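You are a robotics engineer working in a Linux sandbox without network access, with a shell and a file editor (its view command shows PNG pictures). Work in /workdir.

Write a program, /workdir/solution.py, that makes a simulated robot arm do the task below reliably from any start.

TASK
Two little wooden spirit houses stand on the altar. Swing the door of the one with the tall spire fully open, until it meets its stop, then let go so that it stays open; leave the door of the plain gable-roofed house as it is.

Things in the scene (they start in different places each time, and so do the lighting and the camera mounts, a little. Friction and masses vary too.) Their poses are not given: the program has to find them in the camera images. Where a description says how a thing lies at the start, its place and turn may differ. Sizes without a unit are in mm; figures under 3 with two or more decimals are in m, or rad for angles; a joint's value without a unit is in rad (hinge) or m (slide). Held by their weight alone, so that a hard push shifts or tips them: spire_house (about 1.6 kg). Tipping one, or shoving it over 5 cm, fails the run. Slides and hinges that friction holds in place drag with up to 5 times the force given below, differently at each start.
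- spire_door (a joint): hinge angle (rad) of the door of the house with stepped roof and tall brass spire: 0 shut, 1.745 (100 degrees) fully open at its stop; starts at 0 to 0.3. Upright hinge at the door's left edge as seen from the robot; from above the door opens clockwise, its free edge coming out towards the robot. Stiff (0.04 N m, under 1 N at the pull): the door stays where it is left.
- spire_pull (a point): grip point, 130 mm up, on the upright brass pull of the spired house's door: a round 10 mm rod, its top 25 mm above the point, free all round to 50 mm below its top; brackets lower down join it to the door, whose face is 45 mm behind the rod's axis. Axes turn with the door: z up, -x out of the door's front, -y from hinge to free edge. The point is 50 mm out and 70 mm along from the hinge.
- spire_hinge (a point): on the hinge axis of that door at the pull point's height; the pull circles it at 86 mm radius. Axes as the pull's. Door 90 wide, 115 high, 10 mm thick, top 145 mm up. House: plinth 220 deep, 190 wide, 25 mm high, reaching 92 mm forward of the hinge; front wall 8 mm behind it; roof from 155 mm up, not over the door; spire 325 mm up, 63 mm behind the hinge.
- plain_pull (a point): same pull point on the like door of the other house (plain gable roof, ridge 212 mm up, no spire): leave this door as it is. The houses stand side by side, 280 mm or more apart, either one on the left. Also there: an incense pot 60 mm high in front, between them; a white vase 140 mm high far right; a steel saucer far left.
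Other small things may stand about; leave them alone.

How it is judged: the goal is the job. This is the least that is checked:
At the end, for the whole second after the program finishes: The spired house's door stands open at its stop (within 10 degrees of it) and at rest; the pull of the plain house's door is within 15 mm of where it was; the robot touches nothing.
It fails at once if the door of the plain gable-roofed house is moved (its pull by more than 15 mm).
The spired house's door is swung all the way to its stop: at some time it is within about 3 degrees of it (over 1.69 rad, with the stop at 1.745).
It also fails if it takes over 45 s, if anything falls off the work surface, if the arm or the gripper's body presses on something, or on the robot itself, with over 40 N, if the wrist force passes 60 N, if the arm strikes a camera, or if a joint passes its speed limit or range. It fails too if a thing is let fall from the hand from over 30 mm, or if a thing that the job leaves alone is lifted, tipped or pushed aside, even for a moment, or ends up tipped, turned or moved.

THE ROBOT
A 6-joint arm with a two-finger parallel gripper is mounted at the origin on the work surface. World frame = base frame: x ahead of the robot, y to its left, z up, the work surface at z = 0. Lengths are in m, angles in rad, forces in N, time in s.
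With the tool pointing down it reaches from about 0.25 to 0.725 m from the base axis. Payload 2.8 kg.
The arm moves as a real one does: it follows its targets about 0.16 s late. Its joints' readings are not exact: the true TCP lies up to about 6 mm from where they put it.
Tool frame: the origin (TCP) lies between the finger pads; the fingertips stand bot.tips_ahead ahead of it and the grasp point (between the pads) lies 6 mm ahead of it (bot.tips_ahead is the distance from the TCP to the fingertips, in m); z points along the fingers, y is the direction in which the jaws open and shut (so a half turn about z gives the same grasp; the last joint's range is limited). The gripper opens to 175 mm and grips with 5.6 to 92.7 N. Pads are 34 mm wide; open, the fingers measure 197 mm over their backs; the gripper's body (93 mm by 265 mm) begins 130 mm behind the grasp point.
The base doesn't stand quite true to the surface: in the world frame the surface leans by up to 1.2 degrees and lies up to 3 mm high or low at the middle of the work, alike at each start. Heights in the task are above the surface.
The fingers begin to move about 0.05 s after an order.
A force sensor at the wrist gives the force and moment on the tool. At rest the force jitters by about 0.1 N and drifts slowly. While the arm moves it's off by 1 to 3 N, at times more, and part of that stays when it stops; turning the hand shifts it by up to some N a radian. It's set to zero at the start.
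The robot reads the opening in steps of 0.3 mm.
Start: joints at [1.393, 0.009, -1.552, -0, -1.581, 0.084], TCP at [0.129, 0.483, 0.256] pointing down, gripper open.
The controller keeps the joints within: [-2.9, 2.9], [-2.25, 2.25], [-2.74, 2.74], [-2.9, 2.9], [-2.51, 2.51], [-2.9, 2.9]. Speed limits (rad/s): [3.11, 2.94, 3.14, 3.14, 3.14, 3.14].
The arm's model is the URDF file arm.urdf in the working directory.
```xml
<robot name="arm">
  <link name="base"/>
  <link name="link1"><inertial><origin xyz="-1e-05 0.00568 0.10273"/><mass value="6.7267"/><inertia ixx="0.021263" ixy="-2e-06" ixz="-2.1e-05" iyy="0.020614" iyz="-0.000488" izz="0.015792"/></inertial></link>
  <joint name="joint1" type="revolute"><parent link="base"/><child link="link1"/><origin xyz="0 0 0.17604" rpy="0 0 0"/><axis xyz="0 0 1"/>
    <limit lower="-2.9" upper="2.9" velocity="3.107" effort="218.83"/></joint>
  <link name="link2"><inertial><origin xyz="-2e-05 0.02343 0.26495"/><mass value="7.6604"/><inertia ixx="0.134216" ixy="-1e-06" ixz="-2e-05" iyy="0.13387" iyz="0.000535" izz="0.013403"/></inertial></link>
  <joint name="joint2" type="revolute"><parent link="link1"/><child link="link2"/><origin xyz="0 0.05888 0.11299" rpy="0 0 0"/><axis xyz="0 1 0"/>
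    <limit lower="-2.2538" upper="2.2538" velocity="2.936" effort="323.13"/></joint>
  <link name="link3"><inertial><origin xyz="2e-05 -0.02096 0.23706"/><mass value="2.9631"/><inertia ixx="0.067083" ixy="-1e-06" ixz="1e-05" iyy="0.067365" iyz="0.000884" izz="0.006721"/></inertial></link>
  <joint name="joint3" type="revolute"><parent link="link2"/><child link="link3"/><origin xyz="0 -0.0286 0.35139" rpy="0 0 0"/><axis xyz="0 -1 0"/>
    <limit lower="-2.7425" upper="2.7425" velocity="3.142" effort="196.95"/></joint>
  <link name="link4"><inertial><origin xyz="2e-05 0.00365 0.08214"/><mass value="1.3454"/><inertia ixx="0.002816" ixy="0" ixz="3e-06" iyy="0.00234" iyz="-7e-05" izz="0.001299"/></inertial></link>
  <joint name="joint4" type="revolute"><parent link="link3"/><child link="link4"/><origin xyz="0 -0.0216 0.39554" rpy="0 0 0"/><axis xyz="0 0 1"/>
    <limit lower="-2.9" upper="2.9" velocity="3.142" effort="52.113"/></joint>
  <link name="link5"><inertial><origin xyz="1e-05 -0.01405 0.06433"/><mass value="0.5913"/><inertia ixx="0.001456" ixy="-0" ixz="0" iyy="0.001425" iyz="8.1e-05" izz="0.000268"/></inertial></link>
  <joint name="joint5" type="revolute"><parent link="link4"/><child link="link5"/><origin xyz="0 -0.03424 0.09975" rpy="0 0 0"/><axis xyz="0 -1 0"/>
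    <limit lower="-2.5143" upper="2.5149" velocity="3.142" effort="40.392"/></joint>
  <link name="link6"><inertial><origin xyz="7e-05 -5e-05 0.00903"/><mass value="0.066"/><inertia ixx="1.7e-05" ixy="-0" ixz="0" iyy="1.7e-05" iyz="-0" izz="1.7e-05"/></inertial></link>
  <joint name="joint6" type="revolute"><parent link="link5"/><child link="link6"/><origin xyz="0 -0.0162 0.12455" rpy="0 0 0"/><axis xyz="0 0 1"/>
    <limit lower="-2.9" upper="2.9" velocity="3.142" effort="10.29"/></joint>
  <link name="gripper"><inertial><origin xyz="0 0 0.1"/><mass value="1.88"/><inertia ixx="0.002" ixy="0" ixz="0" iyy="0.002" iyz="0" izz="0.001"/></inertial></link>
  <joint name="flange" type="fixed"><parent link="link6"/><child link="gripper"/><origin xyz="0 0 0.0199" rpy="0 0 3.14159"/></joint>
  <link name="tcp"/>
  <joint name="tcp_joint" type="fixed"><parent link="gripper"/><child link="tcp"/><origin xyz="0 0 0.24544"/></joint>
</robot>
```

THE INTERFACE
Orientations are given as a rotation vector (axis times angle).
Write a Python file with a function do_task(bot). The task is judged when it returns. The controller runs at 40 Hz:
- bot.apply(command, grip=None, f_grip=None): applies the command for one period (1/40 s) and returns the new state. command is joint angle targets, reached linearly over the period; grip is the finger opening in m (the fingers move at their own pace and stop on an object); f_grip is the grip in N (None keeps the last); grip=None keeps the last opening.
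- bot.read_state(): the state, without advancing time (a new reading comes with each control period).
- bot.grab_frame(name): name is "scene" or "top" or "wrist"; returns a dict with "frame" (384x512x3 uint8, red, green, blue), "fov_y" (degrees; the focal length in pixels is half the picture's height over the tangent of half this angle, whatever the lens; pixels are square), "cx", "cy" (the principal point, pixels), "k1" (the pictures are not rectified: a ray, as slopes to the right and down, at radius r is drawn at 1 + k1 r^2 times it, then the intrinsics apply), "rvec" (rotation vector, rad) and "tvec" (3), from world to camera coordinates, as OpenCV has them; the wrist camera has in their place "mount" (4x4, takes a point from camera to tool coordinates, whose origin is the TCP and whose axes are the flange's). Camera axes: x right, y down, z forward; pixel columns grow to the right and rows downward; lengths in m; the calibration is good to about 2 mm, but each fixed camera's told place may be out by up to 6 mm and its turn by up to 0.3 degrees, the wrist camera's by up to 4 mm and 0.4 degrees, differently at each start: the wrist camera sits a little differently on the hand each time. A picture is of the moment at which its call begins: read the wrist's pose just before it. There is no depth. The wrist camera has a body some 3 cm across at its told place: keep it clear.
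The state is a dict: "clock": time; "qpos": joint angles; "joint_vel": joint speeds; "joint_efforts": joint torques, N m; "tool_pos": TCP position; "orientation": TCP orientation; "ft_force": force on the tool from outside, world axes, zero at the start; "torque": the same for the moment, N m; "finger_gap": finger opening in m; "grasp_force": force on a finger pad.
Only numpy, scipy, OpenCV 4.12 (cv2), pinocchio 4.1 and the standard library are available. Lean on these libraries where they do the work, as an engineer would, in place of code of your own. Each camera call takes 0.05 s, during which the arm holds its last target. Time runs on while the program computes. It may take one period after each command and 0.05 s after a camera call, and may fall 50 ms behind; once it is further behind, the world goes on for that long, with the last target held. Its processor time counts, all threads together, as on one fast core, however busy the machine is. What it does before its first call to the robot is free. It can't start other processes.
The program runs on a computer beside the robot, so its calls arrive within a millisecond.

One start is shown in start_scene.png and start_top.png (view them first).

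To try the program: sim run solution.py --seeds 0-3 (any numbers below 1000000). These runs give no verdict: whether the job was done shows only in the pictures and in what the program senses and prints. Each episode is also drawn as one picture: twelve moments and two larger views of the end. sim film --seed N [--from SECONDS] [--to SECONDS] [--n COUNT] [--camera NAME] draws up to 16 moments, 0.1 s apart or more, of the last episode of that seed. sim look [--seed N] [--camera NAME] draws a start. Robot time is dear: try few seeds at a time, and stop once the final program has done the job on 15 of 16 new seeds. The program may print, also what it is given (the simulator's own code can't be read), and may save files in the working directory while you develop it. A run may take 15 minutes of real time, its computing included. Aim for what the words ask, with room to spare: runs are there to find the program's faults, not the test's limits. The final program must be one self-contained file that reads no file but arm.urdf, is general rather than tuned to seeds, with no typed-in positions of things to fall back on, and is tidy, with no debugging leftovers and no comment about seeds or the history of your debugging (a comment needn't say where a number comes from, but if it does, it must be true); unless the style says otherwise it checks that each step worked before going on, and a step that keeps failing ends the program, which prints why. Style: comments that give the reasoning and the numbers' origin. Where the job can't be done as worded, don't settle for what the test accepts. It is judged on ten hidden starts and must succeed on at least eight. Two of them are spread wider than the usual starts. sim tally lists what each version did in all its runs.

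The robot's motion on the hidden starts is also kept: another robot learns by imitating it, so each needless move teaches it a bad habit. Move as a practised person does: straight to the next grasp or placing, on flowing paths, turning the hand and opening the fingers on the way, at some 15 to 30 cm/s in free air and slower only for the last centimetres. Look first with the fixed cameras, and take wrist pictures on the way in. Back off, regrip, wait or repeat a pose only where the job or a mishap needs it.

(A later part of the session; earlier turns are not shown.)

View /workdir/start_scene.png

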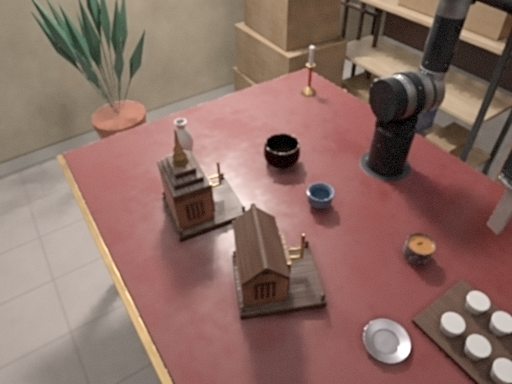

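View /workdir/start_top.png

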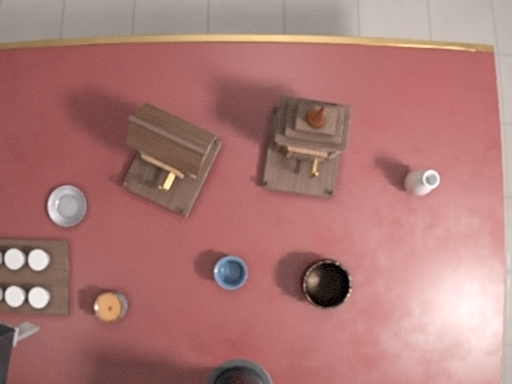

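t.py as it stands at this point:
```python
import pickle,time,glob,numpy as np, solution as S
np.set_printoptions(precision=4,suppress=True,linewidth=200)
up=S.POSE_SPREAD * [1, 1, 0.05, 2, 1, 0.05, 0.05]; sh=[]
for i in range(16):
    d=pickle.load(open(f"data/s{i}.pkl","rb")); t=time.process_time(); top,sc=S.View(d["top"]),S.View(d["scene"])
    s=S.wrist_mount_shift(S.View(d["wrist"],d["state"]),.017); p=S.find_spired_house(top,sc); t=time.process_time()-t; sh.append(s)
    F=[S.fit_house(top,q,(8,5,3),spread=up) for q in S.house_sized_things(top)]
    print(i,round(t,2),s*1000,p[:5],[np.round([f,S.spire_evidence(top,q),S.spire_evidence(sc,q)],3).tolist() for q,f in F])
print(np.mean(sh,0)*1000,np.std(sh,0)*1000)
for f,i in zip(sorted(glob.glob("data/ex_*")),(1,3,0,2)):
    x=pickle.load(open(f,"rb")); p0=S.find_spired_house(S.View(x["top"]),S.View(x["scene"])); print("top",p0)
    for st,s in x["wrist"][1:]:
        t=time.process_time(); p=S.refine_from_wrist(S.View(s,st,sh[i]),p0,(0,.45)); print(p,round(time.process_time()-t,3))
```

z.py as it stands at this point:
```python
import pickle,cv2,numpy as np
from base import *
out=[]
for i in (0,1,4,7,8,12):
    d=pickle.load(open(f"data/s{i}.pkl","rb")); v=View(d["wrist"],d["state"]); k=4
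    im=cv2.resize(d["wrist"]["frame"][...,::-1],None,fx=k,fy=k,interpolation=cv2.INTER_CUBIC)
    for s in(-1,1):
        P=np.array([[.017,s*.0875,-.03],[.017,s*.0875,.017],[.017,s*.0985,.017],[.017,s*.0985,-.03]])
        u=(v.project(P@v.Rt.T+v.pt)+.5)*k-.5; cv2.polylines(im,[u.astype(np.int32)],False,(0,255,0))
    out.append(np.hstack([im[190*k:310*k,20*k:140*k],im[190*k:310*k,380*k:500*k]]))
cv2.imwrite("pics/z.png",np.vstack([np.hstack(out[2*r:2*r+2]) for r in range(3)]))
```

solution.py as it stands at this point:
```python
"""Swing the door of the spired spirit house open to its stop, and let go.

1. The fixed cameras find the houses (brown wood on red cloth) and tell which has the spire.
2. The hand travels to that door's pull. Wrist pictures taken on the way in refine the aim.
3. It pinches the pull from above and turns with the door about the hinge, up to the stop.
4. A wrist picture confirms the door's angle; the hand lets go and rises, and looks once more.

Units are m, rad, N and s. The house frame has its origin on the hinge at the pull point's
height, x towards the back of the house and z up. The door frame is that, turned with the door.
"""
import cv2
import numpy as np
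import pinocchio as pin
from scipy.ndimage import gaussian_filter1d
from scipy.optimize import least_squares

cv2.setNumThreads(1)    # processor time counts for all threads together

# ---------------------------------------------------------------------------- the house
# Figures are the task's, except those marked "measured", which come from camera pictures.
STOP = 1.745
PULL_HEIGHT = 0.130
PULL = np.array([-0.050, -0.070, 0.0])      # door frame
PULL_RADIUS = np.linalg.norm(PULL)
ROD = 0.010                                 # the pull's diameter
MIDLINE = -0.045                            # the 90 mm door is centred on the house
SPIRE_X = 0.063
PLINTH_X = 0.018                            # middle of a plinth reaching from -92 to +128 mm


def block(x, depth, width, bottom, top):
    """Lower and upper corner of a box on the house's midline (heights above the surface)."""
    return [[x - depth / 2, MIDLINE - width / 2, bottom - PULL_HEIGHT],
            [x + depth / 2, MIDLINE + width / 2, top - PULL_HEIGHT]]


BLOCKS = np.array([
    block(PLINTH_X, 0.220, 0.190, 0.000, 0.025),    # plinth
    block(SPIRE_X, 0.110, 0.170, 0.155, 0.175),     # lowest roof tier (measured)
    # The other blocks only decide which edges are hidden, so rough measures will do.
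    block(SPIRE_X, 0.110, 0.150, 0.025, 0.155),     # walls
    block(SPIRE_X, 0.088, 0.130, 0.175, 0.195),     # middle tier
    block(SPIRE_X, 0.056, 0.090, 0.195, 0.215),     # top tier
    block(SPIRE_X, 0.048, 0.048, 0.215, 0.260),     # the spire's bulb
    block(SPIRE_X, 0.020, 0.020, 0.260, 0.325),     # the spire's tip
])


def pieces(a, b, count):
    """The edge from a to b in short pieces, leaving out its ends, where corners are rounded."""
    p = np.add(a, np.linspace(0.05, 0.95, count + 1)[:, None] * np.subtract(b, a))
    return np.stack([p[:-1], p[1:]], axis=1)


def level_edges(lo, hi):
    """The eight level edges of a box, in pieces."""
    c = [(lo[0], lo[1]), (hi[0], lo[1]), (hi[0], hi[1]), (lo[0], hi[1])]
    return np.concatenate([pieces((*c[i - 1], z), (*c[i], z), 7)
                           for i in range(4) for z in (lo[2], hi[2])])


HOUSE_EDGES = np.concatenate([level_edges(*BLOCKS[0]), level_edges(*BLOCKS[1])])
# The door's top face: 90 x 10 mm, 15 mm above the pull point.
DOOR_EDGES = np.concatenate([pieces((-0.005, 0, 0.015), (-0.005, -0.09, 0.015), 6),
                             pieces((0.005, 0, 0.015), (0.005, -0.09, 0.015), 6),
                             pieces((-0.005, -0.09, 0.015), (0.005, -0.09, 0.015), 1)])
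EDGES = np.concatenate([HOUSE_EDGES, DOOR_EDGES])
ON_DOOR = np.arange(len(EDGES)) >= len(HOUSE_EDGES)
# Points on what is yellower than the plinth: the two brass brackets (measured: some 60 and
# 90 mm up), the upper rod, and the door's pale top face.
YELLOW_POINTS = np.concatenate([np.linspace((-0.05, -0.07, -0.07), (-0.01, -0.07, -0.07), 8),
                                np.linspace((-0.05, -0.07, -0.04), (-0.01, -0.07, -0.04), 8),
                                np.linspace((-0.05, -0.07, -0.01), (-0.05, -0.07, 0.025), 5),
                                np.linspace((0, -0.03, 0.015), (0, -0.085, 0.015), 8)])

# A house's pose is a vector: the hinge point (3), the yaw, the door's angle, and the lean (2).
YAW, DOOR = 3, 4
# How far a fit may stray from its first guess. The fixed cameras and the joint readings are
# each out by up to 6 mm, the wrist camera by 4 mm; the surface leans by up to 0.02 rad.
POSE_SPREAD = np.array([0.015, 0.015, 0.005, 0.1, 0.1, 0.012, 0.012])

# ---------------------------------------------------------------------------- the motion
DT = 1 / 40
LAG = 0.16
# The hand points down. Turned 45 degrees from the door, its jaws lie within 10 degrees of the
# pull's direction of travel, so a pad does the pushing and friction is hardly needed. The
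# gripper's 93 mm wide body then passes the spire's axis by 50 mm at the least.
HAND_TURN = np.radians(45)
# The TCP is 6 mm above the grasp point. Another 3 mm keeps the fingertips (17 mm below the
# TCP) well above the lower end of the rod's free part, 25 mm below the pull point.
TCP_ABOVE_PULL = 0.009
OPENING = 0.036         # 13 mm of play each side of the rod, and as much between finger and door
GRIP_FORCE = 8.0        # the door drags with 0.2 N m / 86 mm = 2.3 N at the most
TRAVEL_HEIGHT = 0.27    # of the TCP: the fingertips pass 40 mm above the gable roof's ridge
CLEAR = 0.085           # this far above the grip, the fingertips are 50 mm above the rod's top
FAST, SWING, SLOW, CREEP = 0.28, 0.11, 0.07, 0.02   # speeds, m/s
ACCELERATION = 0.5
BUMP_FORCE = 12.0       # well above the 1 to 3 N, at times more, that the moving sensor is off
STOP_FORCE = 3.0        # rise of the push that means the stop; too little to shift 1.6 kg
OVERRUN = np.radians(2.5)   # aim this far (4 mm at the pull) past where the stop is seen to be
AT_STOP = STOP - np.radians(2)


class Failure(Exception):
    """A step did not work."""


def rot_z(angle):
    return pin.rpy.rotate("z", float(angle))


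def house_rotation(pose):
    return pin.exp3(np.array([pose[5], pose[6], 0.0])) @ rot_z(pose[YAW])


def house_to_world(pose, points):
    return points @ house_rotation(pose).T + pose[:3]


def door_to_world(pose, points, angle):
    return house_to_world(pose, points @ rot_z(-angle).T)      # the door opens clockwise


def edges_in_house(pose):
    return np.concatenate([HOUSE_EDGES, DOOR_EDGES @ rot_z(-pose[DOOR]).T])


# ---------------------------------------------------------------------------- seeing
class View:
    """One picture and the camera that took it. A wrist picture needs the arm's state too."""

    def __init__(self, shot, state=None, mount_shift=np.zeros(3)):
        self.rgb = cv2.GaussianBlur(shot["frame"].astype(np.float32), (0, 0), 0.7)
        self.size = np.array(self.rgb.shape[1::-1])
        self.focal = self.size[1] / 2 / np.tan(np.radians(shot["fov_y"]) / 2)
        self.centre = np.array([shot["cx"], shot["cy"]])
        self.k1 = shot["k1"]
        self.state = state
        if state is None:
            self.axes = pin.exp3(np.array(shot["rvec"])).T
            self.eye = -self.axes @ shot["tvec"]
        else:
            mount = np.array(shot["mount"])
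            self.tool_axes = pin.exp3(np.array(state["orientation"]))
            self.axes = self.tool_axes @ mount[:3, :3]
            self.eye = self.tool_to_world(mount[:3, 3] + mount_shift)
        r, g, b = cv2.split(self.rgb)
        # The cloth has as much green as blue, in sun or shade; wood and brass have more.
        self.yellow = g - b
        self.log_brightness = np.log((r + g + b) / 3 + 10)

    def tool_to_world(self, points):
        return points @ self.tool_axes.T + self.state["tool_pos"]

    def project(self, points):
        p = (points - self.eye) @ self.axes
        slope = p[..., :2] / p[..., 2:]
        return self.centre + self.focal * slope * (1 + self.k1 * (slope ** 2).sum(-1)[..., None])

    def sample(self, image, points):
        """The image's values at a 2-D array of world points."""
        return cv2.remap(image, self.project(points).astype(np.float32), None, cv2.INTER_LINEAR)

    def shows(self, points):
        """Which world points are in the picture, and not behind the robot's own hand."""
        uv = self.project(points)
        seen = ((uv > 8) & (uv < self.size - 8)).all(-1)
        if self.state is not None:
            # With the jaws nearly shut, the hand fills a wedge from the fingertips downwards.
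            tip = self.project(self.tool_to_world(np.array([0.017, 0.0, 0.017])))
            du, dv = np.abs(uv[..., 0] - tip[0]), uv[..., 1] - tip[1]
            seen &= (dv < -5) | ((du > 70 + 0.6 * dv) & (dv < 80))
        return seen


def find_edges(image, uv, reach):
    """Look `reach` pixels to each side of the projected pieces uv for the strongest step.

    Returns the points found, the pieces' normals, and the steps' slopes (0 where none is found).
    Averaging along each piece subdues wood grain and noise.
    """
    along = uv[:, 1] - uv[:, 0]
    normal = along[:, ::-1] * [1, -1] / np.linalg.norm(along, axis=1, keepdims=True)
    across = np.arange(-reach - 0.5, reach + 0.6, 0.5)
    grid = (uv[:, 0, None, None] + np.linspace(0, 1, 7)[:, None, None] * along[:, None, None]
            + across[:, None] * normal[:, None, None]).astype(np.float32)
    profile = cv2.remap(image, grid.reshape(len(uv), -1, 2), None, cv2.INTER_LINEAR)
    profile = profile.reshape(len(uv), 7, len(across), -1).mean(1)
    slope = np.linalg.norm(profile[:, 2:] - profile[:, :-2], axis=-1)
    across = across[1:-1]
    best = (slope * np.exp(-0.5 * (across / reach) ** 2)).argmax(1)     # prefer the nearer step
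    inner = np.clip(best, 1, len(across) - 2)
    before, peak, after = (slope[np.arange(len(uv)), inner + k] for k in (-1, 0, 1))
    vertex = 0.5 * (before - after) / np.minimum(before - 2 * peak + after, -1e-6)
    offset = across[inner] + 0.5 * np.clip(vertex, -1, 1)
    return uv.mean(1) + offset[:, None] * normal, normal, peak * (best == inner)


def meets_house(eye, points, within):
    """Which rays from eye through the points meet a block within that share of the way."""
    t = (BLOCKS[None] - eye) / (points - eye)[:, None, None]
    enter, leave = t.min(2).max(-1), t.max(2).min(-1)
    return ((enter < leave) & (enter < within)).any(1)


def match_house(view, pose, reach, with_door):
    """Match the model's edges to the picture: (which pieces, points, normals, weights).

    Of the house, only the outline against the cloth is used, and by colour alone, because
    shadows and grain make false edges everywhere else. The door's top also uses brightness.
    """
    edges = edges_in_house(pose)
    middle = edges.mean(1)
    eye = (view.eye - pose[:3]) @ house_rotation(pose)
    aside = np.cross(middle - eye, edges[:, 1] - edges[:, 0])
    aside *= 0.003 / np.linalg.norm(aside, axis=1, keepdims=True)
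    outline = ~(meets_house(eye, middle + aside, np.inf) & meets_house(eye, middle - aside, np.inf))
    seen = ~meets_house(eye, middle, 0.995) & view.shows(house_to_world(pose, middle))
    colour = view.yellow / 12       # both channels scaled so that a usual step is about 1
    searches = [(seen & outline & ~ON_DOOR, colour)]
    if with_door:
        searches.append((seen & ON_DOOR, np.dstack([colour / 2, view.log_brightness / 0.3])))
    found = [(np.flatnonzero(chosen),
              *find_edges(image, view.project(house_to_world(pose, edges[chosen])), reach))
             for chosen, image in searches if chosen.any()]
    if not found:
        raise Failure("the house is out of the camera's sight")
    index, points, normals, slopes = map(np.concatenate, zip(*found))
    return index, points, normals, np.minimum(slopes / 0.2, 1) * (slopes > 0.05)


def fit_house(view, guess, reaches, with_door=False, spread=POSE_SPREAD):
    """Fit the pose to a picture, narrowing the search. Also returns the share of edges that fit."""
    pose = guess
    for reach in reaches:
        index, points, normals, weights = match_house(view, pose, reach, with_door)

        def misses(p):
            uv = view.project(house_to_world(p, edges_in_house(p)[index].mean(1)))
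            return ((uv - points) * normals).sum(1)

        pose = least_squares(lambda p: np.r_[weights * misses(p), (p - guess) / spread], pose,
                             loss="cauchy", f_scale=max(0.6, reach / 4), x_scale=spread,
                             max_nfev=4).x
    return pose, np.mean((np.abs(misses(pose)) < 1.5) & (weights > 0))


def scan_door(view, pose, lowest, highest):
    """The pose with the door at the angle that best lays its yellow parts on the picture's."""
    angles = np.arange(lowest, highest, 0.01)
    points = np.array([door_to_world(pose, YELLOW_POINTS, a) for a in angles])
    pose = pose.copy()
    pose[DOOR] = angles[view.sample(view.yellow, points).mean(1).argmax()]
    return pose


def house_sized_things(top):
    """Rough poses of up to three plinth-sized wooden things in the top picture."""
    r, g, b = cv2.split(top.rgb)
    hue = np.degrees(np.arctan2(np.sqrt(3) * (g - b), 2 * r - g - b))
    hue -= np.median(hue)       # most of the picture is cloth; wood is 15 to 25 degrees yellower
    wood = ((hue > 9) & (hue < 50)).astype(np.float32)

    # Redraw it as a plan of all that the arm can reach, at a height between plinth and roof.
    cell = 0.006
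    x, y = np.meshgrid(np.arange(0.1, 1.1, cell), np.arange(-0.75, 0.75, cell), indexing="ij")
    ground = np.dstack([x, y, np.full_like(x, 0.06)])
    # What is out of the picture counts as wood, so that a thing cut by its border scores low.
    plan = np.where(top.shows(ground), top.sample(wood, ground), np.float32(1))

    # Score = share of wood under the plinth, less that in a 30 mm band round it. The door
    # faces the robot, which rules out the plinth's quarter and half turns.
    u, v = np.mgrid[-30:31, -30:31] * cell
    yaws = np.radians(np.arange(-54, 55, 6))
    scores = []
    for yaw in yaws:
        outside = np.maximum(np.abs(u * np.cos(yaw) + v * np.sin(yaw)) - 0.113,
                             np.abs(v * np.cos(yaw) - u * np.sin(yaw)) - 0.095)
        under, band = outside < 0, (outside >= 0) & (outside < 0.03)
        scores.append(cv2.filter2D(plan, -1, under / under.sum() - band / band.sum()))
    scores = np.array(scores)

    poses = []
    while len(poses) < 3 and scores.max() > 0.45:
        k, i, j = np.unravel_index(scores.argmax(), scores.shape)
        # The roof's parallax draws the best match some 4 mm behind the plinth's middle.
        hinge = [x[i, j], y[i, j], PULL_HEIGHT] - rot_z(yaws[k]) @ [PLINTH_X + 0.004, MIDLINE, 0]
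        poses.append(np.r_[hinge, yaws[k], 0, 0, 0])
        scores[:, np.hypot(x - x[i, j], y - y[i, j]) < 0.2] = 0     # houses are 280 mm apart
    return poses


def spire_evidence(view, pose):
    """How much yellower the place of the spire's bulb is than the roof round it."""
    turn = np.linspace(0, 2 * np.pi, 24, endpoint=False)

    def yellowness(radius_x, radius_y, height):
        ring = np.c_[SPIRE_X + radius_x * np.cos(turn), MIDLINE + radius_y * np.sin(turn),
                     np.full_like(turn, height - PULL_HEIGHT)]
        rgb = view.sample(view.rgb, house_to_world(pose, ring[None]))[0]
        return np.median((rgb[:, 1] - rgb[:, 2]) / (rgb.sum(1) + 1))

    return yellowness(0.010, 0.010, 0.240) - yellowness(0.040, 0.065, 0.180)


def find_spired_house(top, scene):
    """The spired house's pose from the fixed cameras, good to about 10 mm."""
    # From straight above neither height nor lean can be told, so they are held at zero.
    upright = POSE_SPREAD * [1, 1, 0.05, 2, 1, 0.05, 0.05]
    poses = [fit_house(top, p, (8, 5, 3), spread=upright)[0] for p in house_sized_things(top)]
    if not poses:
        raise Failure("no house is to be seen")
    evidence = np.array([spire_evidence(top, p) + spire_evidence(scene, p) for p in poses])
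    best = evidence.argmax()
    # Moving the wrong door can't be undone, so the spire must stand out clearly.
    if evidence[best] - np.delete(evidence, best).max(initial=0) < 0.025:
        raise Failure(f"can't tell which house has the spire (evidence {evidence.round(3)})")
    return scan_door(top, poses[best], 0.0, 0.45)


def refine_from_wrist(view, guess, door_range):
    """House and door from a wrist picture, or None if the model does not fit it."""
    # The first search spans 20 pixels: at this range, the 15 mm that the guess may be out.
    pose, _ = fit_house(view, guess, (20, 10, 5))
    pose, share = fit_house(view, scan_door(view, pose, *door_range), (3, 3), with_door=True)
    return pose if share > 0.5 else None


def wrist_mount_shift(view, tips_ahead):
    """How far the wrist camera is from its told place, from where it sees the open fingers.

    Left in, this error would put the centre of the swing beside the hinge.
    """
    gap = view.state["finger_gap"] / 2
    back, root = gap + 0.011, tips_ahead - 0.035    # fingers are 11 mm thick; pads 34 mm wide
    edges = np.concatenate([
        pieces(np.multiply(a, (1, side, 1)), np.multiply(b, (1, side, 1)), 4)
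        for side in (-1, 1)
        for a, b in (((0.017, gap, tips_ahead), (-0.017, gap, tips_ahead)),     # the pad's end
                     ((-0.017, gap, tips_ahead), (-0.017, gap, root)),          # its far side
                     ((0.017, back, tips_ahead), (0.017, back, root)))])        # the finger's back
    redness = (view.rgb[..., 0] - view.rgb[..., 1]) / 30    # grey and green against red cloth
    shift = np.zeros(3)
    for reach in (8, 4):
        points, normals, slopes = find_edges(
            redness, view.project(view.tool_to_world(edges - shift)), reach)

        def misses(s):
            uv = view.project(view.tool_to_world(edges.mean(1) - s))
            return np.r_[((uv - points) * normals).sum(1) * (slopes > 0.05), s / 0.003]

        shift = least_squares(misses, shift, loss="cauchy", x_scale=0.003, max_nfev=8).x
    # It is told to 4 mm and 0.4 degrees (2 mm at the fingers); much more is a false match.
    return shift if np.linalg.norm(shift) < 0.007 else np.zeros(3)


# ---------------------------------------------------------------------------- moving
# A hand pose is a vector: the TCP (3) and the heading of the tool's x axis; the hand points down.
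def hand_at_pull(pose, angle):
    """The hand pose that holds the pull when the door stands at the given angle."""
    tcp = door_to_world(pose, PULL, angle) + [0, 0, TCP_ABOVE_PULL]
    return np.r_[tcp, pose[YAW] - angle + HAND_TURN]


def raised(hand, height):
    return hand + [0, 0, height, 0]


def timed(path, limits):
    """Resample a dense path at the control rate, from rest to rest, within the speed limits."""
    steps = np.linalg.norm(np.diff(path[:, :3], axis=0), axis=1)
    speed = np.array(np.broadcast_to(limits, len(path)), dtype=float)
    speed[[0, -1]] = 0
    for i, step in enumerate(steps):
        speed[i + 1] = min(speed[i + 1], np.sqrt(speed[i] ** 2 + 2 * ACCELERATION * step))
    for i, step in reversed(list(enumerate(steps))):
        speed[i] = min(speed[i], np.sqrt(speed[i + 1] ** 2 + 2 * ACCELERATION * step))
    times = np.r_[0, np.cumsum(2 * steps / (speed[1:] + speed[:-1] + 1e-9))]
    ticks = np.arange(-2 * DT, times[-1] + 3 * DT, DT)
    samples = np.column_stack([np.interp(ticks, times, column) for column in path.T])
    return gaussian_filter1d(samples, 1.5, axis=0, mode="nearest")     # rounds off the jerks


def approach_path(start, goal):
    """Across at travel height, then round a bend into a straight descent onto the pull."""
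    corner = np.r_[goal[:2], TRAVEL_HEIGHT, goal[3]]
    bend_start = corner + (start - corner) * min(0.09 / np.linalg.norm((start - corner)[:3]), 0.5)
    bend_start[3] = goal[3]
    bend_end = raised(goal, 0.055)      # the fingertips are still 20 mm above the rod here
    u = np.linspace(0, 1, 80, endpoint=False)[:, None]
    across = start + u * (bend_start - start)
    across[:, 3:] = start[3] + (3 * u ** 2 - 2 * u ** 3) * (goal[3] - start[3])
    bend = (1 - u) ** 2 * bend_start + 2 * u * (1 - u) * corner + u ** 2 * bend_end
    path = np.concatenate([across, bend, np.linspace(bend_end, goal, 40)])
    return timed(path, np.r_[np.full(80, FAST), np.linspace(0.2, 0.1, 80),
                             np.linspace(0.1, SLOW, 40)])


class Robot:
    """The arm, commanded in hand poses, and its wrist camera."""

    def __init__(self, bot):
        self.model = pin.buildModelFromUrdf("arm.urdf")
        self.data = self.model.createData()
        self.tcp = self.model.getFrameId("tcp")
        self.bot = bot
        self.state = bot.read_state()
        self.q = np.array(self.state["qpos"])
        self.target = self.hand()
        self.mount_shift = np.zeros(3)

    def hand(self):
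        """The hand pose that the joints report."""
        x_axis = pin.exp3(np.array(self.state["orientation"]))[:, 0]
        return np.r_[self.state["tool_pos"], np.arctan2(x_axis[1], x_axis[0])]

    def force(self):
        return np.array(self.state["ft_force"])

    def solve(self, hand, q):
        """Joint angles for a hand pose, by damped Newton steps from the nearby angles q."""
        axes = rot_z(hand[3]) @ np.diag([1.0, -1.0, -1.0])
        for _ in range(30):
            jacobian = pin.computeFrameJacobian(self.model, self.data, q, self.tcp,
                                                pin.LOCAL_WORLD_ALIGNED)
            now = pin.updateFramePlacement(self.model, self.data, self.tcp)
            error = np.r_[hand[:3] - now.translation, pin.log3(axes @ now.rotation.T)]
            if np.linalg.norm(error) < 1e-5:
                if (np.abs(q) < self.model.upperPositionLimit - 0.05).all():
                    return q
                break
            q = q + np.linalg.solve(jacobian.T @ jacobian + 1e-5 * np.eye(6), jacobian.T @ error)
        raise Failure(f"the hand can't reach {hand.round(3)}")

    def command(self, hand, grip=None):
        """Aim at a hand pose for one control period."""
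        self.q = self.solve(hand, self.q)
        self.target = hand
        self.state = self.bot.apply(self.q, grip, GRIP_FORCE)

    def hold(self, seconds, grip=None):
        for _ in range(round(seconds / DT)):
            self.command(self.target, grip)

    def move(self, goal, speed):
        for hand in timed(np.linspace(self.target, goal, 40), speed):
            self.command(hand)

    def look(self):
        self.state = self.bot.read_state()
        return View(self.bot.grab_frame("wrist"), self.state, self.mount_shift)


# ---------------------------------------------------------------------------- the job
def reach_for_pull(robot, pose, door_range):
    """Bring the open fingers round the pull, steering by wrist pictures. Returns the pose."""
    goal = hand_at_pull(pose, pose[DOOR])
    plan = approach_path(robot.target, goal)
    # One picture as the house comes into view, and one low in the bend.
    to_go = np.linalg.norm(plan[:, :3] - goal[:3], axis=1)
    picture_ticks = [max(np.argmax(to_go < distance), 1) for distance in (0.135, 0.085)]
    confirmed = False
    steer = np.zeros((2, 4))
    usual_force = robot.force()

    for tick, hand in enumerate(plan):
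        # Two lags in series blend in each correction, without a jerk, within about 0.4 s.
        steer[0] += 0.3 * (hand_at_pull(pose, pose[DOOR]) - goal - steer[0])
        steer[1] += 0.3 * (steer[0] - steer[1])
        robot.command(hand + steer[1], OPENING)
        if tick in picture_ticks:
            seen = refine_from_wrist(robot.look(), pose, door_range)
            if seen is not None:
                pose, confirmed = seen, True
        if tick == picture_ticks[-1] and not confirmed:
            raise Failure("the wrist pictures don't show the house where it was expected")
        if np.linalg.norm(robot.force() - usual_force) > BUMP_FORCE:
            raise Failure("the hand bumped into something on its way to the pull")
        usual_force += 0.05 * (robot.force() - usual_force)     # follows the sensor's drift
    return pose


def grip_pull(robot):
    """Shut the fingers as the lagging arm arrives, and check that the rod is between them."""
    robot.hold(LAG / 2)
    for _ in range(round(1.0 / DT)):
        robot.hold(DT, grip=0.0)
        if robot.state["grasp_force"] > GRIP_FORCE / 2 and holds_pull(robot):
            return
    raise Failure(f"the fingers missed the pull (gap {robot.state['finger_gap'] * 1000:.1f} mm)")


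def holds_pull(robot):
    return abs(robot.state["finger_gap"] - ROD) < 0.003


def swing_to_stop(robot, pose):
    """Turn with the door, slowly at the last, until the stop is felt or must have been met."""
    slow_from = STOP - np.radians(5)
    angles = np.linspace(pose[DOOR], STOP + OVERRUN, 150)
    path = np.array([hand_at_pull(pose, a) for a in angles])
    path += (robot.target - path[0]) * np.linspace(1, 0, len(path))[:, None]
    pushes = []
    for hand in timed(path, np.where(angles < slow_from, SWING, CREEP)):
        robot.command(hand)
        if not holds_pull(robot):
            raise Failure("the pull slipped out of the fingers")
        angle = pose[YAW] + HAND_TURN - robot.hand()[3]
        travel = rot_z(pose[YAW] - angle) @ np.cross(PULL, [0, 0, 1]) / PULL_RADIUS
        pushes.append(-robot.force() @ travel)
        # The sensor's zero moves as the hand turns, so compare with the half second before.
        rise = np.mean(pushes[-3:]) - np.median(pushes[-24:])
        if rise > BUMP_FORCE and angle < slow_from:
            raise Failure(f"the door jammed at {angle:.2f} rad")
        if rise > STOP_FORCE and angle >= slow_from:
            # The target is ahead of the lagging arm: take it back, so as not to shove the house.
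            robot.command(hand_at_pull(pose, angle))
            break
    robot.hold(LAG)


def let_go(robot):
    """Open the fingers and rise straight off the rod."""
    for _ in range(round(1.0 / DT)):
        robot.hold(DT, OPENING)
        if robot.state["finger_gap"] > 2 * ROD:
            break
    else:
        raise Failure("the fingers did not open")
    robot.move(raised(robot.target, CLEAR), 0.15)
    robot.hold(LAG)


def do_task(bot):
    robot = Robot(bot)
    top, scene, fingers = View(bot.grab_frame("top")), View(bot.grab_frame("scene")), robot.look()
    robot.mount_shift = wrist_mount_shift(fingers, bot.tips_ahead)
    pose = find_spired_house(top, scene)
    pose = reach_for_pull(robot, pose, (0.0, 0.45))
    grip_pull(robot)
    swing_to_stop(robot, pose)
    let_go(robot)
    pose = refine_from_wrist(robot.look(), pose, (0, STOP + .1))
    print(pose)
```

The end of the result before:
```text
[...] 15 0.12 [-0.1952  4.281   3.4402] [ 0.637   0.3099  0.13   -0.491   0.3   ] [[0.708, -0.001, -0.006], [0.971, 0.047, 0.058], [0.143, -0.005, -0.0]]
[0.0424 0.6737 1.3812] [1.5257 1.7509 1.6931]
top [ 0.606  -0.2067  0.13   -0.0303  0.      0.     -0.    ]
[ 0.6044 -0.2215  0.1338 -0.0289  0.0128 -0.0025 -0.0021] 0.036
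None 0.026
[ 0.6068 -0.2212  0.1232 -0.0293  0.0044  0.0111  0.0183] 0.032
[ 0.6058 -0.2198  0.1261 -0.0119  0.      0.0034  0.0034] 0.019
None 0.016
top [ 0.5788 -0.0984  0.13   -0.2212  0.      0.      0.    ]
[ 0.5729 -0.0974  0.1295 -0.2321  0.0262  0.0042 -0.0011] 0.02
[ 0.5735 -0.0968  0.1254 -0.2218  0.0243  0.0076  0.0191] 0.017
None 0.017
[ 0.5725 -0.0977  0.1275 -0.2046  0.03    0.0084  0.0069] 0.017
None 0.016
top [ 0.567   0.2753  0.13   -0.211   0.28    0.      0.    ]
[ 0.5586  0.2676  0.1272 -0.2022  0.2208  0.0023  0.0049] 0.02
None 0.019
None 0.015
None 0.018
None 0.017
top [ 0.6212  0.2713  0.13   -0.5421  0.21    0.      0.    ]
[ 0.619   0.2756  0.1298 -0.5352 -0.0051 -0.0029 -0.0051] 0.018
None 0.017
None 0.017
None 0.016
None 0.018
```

```bash
cd /workdir; cat > dr.py <<'E'
import cv2,numpy as np, solution as S
def draw(v,p,k=2,reach=3):
    im=cv2.resize(v.rgb[...,::-1].astype(np.uint8),None,fx=k,fy=k,interpolation=cv2.INTER_CUBIC)
    i,q,n,w=S.match_house(v,p,reach,True); uv=(v.project(S.house_to_world(p,S.edges_in_house(p)[i]))+.5)*k-.5
    for u,a,b in zip(uv,q,w):
        cv2.line(im,tuple((u[0]*16).astype(int)),tuple((u[1]*16).astype(int)),(0,255,0) if b>0 else (255,0,0),1,cv2.LINE_AA,4)
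        if b>0: cv2.circle(im,tuple(((a+.5)*k-.5).round().astype(int)),2,(0,255,255),-1)
    u=(v.project(S.door_to_world(p,S.PULL+[0,0,.022],p[4]))+.5)*k-.5; cv2.circle(im,tuple(u.astype(int)),2,(255,0,0),-1)
    return im
E
cat > t2.py <<'E'
import pickle,time,glob,numpy as np, solution as S,cv2
from dr import draw
np.set_printoptions(precision=4,suppress=True,linewidth=200)
o=[]
for f,i in zip(sorted(glob.glob("data/ex_*")),(1,3,0,2)):
    x=pickle.load(open(f,"rb")); p0=S.find_spired_house(S.View(x["top"]),S.View(x["scene"])); print("top",p0)
    st,s=x["wrist"][2]; v=S.View(s,st); p=p0
    for rs in((20,),(20,10),(20,10,5)): p,sh=S.fit_house(v,p0,rs); print(p,sh)
    o.append(np.hstack([draw(v,p0,2,20),draw(v,p)])[:500])
cv2.imwrite("pics/z.png",np.vstack(o))
E
OMP_NUM_THREADS=1 python3 t2.py
```

View /workdir/pics/z.png

```text
top [ 0.606  -0.2067  0.13   -0.0303  0.      0.     -0.    ]
[ 0.6047 -0.2158  0.1302 -0.0402  0.     -0.0002  0.    ] 0.5909090909090909
[ 0.6019 -0.2174  0.126  -0.0213  0.      0.0101  0.0006] 0.96
[ 0.6023 -0.2177  0.1246 -0.0255 -0.      0.0097  0.0034] 0.9230769230769231
top [ 0.5788 -0.0984  0.13   -0.2212  0.      0.      0.    ]
[ 0.567  -0.0942  0.13   -0.2351 -0.      0.0001  0.001 ] 0.47619047619047616
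[ 0.567  -0.0942  0.13   -0.2351 -0.      0.0001  0.001 ] 0.5
[ 0.567  -0.0942  0.13   -0.2351 -0.      0.0001  0.001 ] 0.5
top [ 0.567   0.2753  0.13   -0.211   0.28    0.      0.    ]
[ 0.567   0.2753  0.13   -0.211   0.28    0.      0.    ] 0.045454545454545456
[ 0.5603  0.2619  0.1304 -0.2259  0.28   -0.0003  0.0001] 0.0
[ 0.5603  0.2619  0.1304 -0.2259  0.28   -0.0003  0.0001] 0.045454545454545456
top [ 0.6212  0.2713  0.13   -0.5421  0.21    0.      0.    ]
[ 0.6212  0.2713  0.13   -0.5421  0.21    0.      0.    ] 0.0
[ 0.6212  0.2713  0.13   -0.5421  0.21    0.      0.    ] 0.0
[ 0.6212  0.2713  0.13   -0.5421  0.21    0.      0.    ] 0.043478260869565216
```

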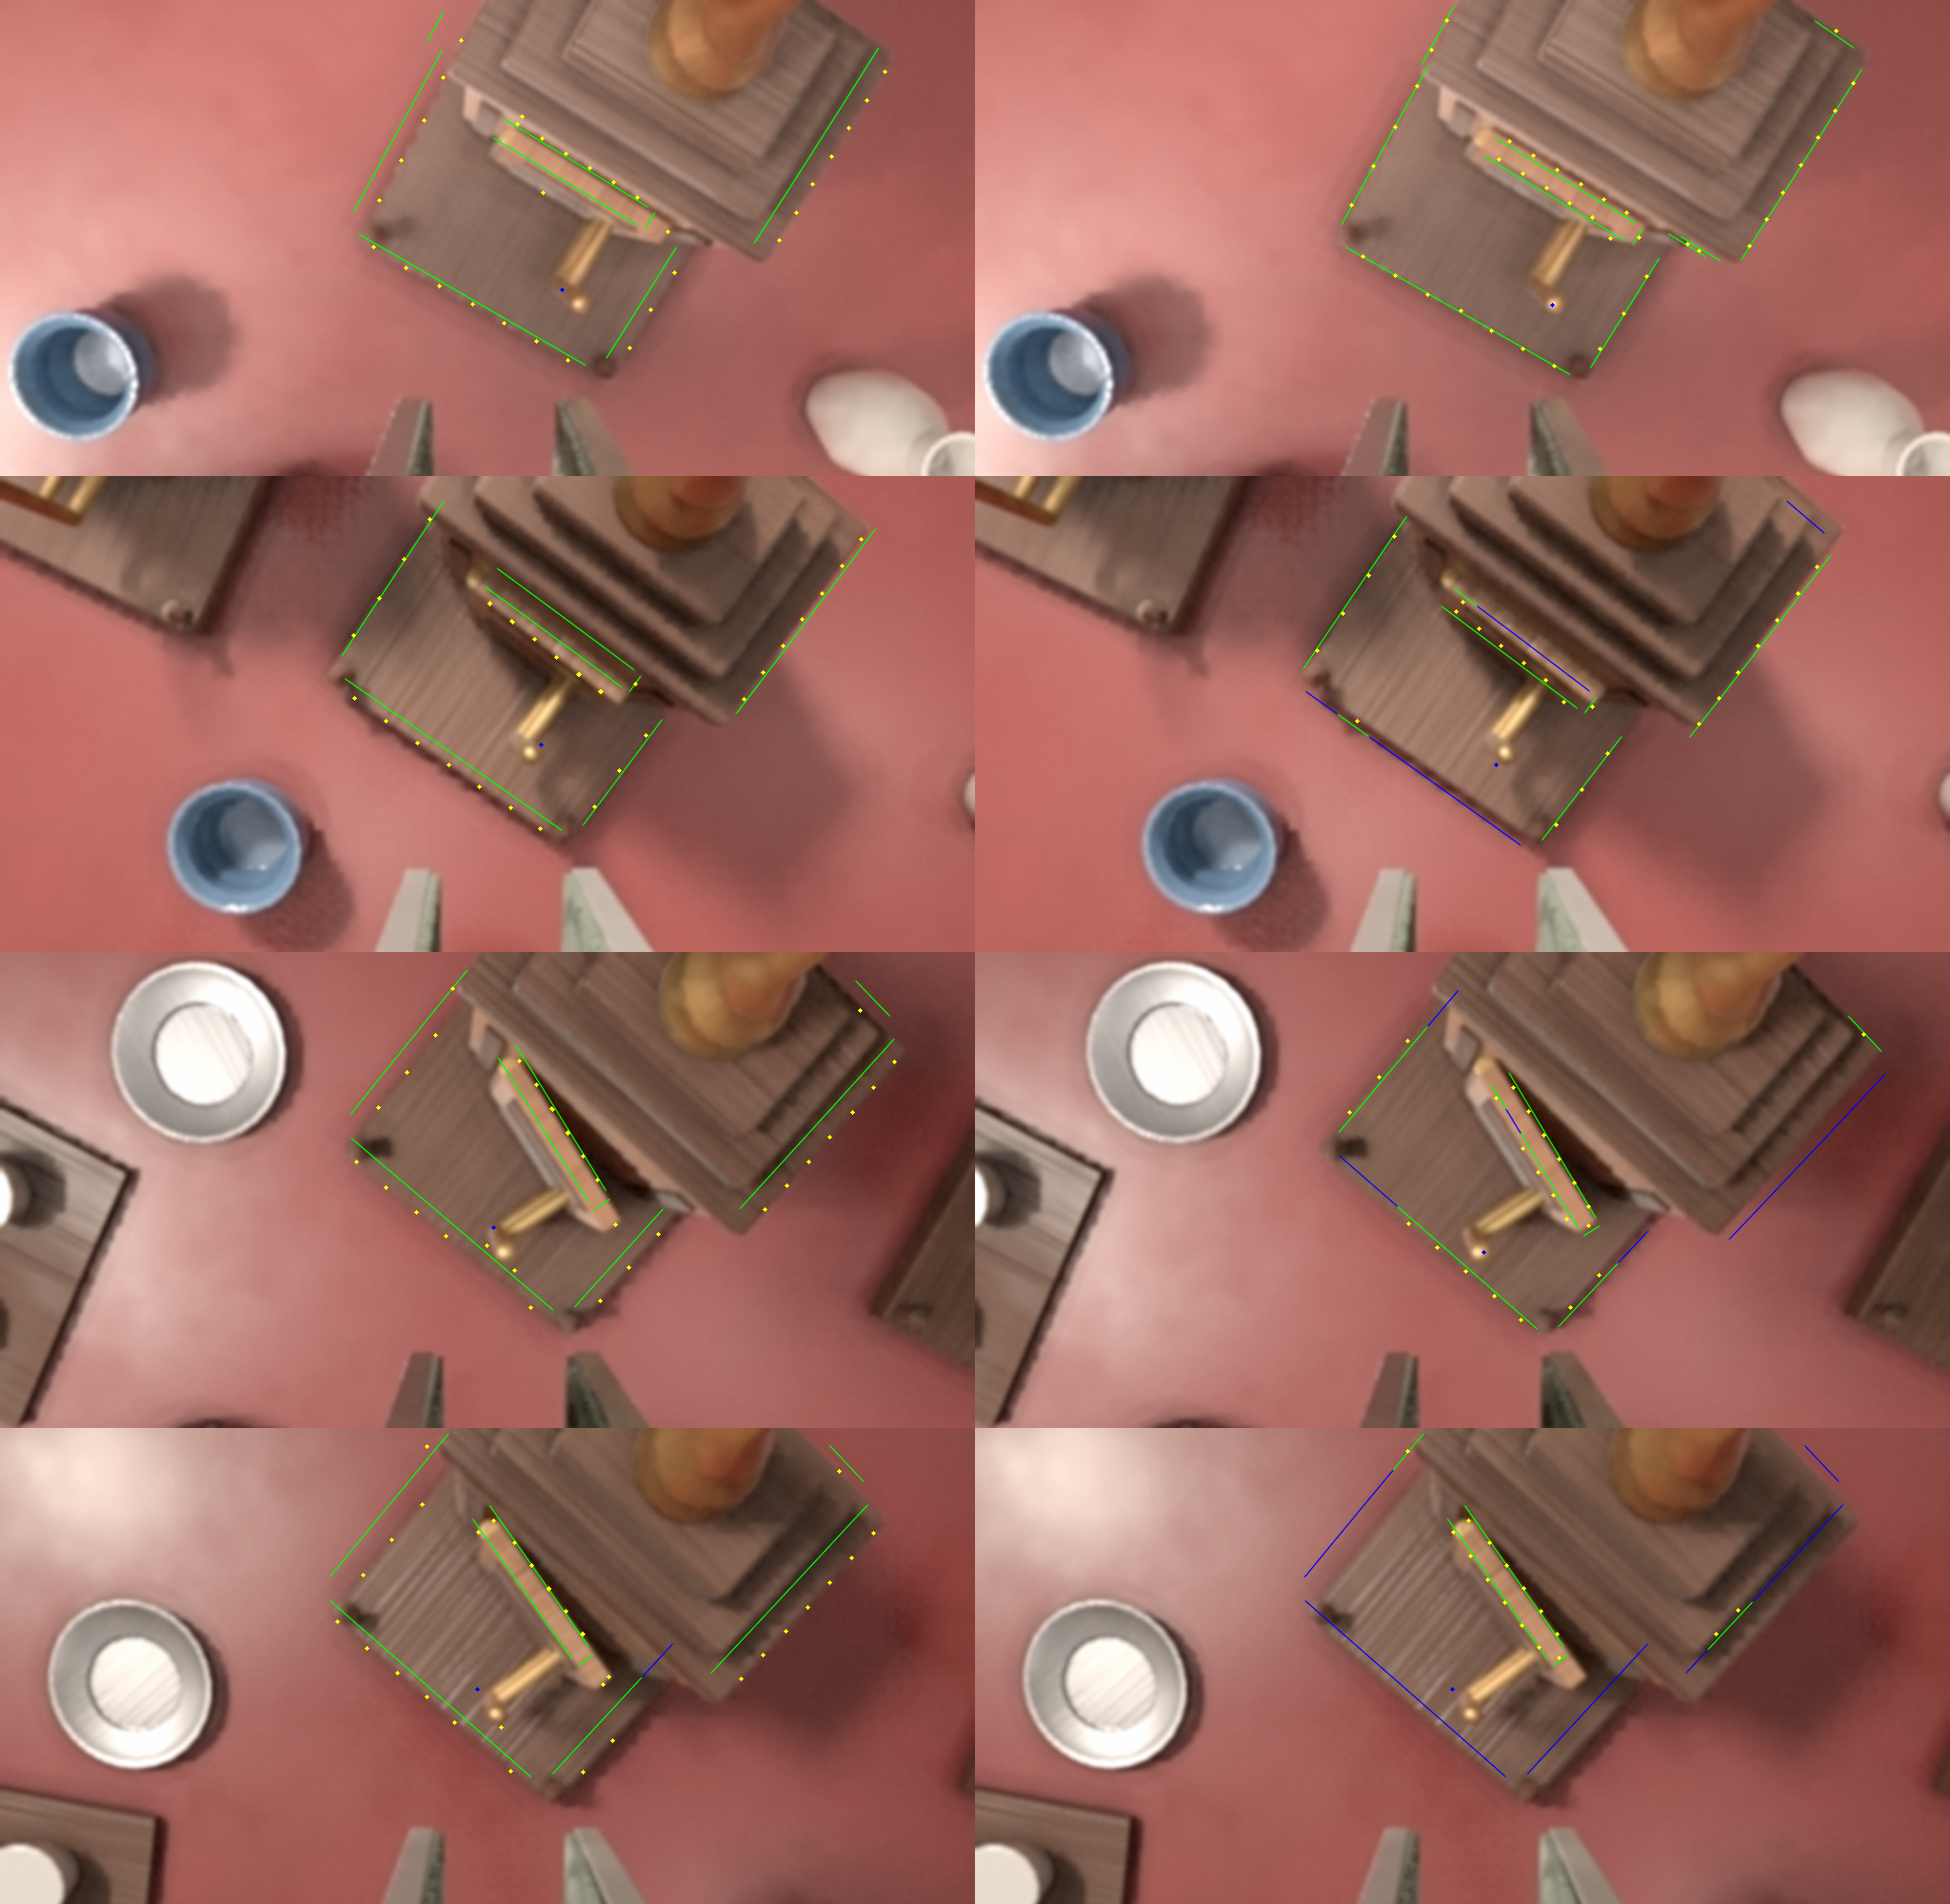

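```bash
cd /workdir; python3 - <<'E'
s=open("solution.py").read()
s=s.replace("import least_squares","import approx_fprime")
s=s.replace('''def meets_house(''','''def robust_fit(misses, start, weights, guess, spread, tolerance):
    """Parameters that bring the pixel misses to zero, with a pull towards the guess.

    The problem is nearly linear, so one Jacobian serves. Each round weighs down the misses
    that are large against a shrinking scale, which ends at `tolerance` (Cauchy weights).
    """
    jacobian = approx_fprime(start, misses, 1e-6) * spread
    miss, strayed = misses(start), (start - guess) / spread
    step = np.zeros(len(start))
    for scale in tolerance * np.array([8, 4, 2, 1, 1, 1]):
        weighted = jacobian.T * weights ** 2 / (1 + ((miss + jacobian @ step) / scale) ** 2)
        step = np.linalg.solve(weighted @ jacobian + np.eye(len(start)), -weighted @ miss - strayed)
    return start + step * spread


def meets_house(''')
a=s.index("        pose = least_squares"); b=s.index("    return pose, np.mean")
s=s[:a]+"        pose = robust_fit(misses, pose, weights, guess, spread, max(0.7, reach / 5))\n"+s[b:]
s=s.replace("return np.r_[((uv - points) * normals).sum(1) * (slopes > 0.05), s / 0.003]","return ((uv - points) * normals).sum(1)")
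s=s.replace('shift = least_squares(misses, shift, loss="cauchy", x_scale=0.003, max_nfev=8).x',"shift = robust_fit(misses, shift, 1.0 * (slopes > 0.05), np.zeros(3), 0.003, 1.0)")
open("solution.py","w").write(s)
E
OMP_NUM_THREADS=1 python3 t.py;python3 t2.py >/dev/null
```

```text
0 0.13 [ 1.396  -0.0771  1.8821] [ 0.5667  0.2754  0.13   -0.214   0.28  ] [[0.971, 0.063, 0.05], [0.756, -0.003, -0.008]]
1 0.13 [0.7822 3.5019 1.6723] [ 0.6063 -0.2066  0.13   -0.0311  0.    ] [[1.0, 0.06, 0.012], [0.878, -0.0, -0.003], [0.0, 0.0, 0.0]]
2 0.12 [ 2.262  -0.4751  0.2319] [ 0.6203  0.2712  0.13   -0.5359  0.21  ] [[0.812, -0.004, -0.01], [0.97, 0.06, 0.053], [0.5, -0.003, -0.002]]
3 0.12 [-0.5982  0.4678  2.3627] [ 0.5787 -0.0984  0.13   -0.2205  0.    ] [[1.0, 0.057, 0.047], [0.708, -0.003, -0.011], [0.452, -0.022, -0.007]]
4 0.11 [-1.5879  0.7498 -2.2171] [ 0.613   0.2524  0.13   -0.1561  0.11  ] [[1.0, 0.061, 0.062], [0.729, 0.014, -0.008], [0.0, 0.0, 0.0]]
5 0.08 [-3.4088 -0.3298 -0.4711] [ 0.6797 -0.0759  0.13   -0.3759  0.26  ] [[1.0, 0.05, 0.039], [0.8, -0.002, -0.003], [0.486, -0.008, 0.001]]
6 0.08 [-0.7002 -0.1414  3.8391] [ 0.6192  0.2477  0.13   -0.1971  0.    ] [[1.0, 0.047, 0.048], [0.667, 0.011, -0.001], [0.5, -0.02, -0.004]]
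7 0.08 [-0.1771  1.0822  1.7964] [ 0.5871 -0.0136  0.13    0.0644  0.08  ] [[1.0, 0.057, 0.048], [0.6, -0.005, -0.0], [0.467, -0.024, -0.005]]
8 0.08 [0.9888 1.7601 1.9539] [0.5692 0.325  0.13   0.2091 0.1   ] [[1.0, 0.055, 0.023], [0.595, -0.002, -0.002], [0.5, -0.007, 0.002]]
9 0.08 [-1.0446 -1.1782  1.8141] [ 0.6837 -0.1063  0.13    0.5579  0.09  ] [[1.0, 0.053, 0.056], [0.78, -0.002, -0.004], [0.241, 0.008, 0.001]]
10 0.08 [ 1.1449  3.4901 -1.0269] [ 0.6418  0.2382  0.13   -0.3419  0.26  ] [[0.971, 0.063, 0.059], [0.771, -0.002, -0.021], [0.0, 0.0, 0.0]]
11 0.09 [ 2.5612 -1.1406 -0.273 ] [0.5024 0.315  0.13   0.1051 0.15  ] [[0.75, -0.001, -0.005], [0.971, 0.057, 0.068], [0.5, -0.023, -0.006]]
12 0.08 [-1.4126  1.0337  3.1126] [ 0.6712 -0.1469  0.13    0.0764  0.18  ] [[0.854, -0.002, -0.006], [1.0, 0.055, 0.068], [0.741, -0.005, 0.0]]
13 0.08 [-0.7452 -1.9953  2.6239] [ 0.614   0.0167  0.13   -0.2908  0.26  ] [[1.0, 0.047, 0.053], [0.794, -0.005, -0.004], [0.0, 0.0, 0.0]]
14 0.08 [ 1.2754 -0.2931  1.0713] [ 0.689  -0.0497  0.13    0.2754  0.1   ] [[1.0, 0.073, 0.053], [0.735, -0.003, -0.003], [0.233, -0.003, -0.0]]
15 0.08 [-0.238   4.2609  3.3465] [ 0.6369  0.3097  0.13   -0.4914  0.3   ] [[0.729, -0.001, -0.005], [0.971, 0.048, 0.059], [0.677, 0.018, 0.0]]
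[0.0311 0.6697 1.3574] [1.5177 1.7439 1.6347]
top [ 0.6063 -0.2066  0.13   -0.0311  0.     -0.     -0.    ]
[ 0.6045 -0.2214  0.1336 -0.0284  0.0138 -0.0032 -0.0016] 0.014
[ 0.6069 -0.2207  0.1232 -0.0274  0.0075  0.011   0.0118] 0.013
[ 0.6069 -0.2213  0.1231 -0.0307  0.0022  0.0106  0.0121] 0.013
[ 0.6061 -0.2214  0.1224 -0.029  -0.0197  0.0116  0.0076] 0.012
None 0.012
top [ 0.5787 -0.0984  0.13   -0.2205  0.      0.      0.    ]
[ 0.5728 -0.0966  0.13   -0.2242  0.0226 -0.0019  0.0006] 0.013
[ 0.5733 -0.0967  0.1264 -0.2244  0.019   0.0031  0.0149] 0.015
[ 0.5736 -0.0982  0.1253 -0.2153  0.0314  0.0138  0.0189] 0.013
[ 0.5743 -0.0985  0.1262 -0.2128  0.0387  0.0153  0.0157] 0.012
[ 0.5747 -0.0987  0.1243 -0.2253  0.0172  0.01    0.0104] 0.013
top [ 0.5667  0.2754  0.13   -0.214   0.28    0.      0.    ]
[ 0.5584  0.2678  0.1273 -0.2052  0.2215  0.0003  0.0019] 0.012
[ 0.5587  0.268   0.1277 -0.2004  0.2451  0.0043  0.0131] 0.013
[ 0.5593  0.2671  0.1277 -0.1914  0.2728  0.0121  0.0162] 0.013
[ 0.5603  0.2669  0.1278 -0.1929  0.277   0.0101  0.0164] 0.012
[ 0.5602  0.2672  0.1286 -0.2013  0.2573  0.0079  0.0032] 0.013
top [ 0.6203  0.2712  0.13   -0.5359  0.21    0.      0.    ]
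[ 0.6127  0.2621  0.128  -0.5357  0.1696 -0.0045  0.0049] 0.014
[ 0.6123  0.2633  0.1279 -0.5353  0.1782  0.0018  0.0167] 0.013
[ 0.612   0.2634  0.1277 -0.5287  0.1863  0.0046  0.0142] 0.012
[ 0.6123  0.2636  0.1277 -0.5309  0.1875  0.0027  0.0135] 0.013
[ 0.6126  0.2631  0.1324 -0.5369  0.1877  0.0016  0.0136] 0.014
```

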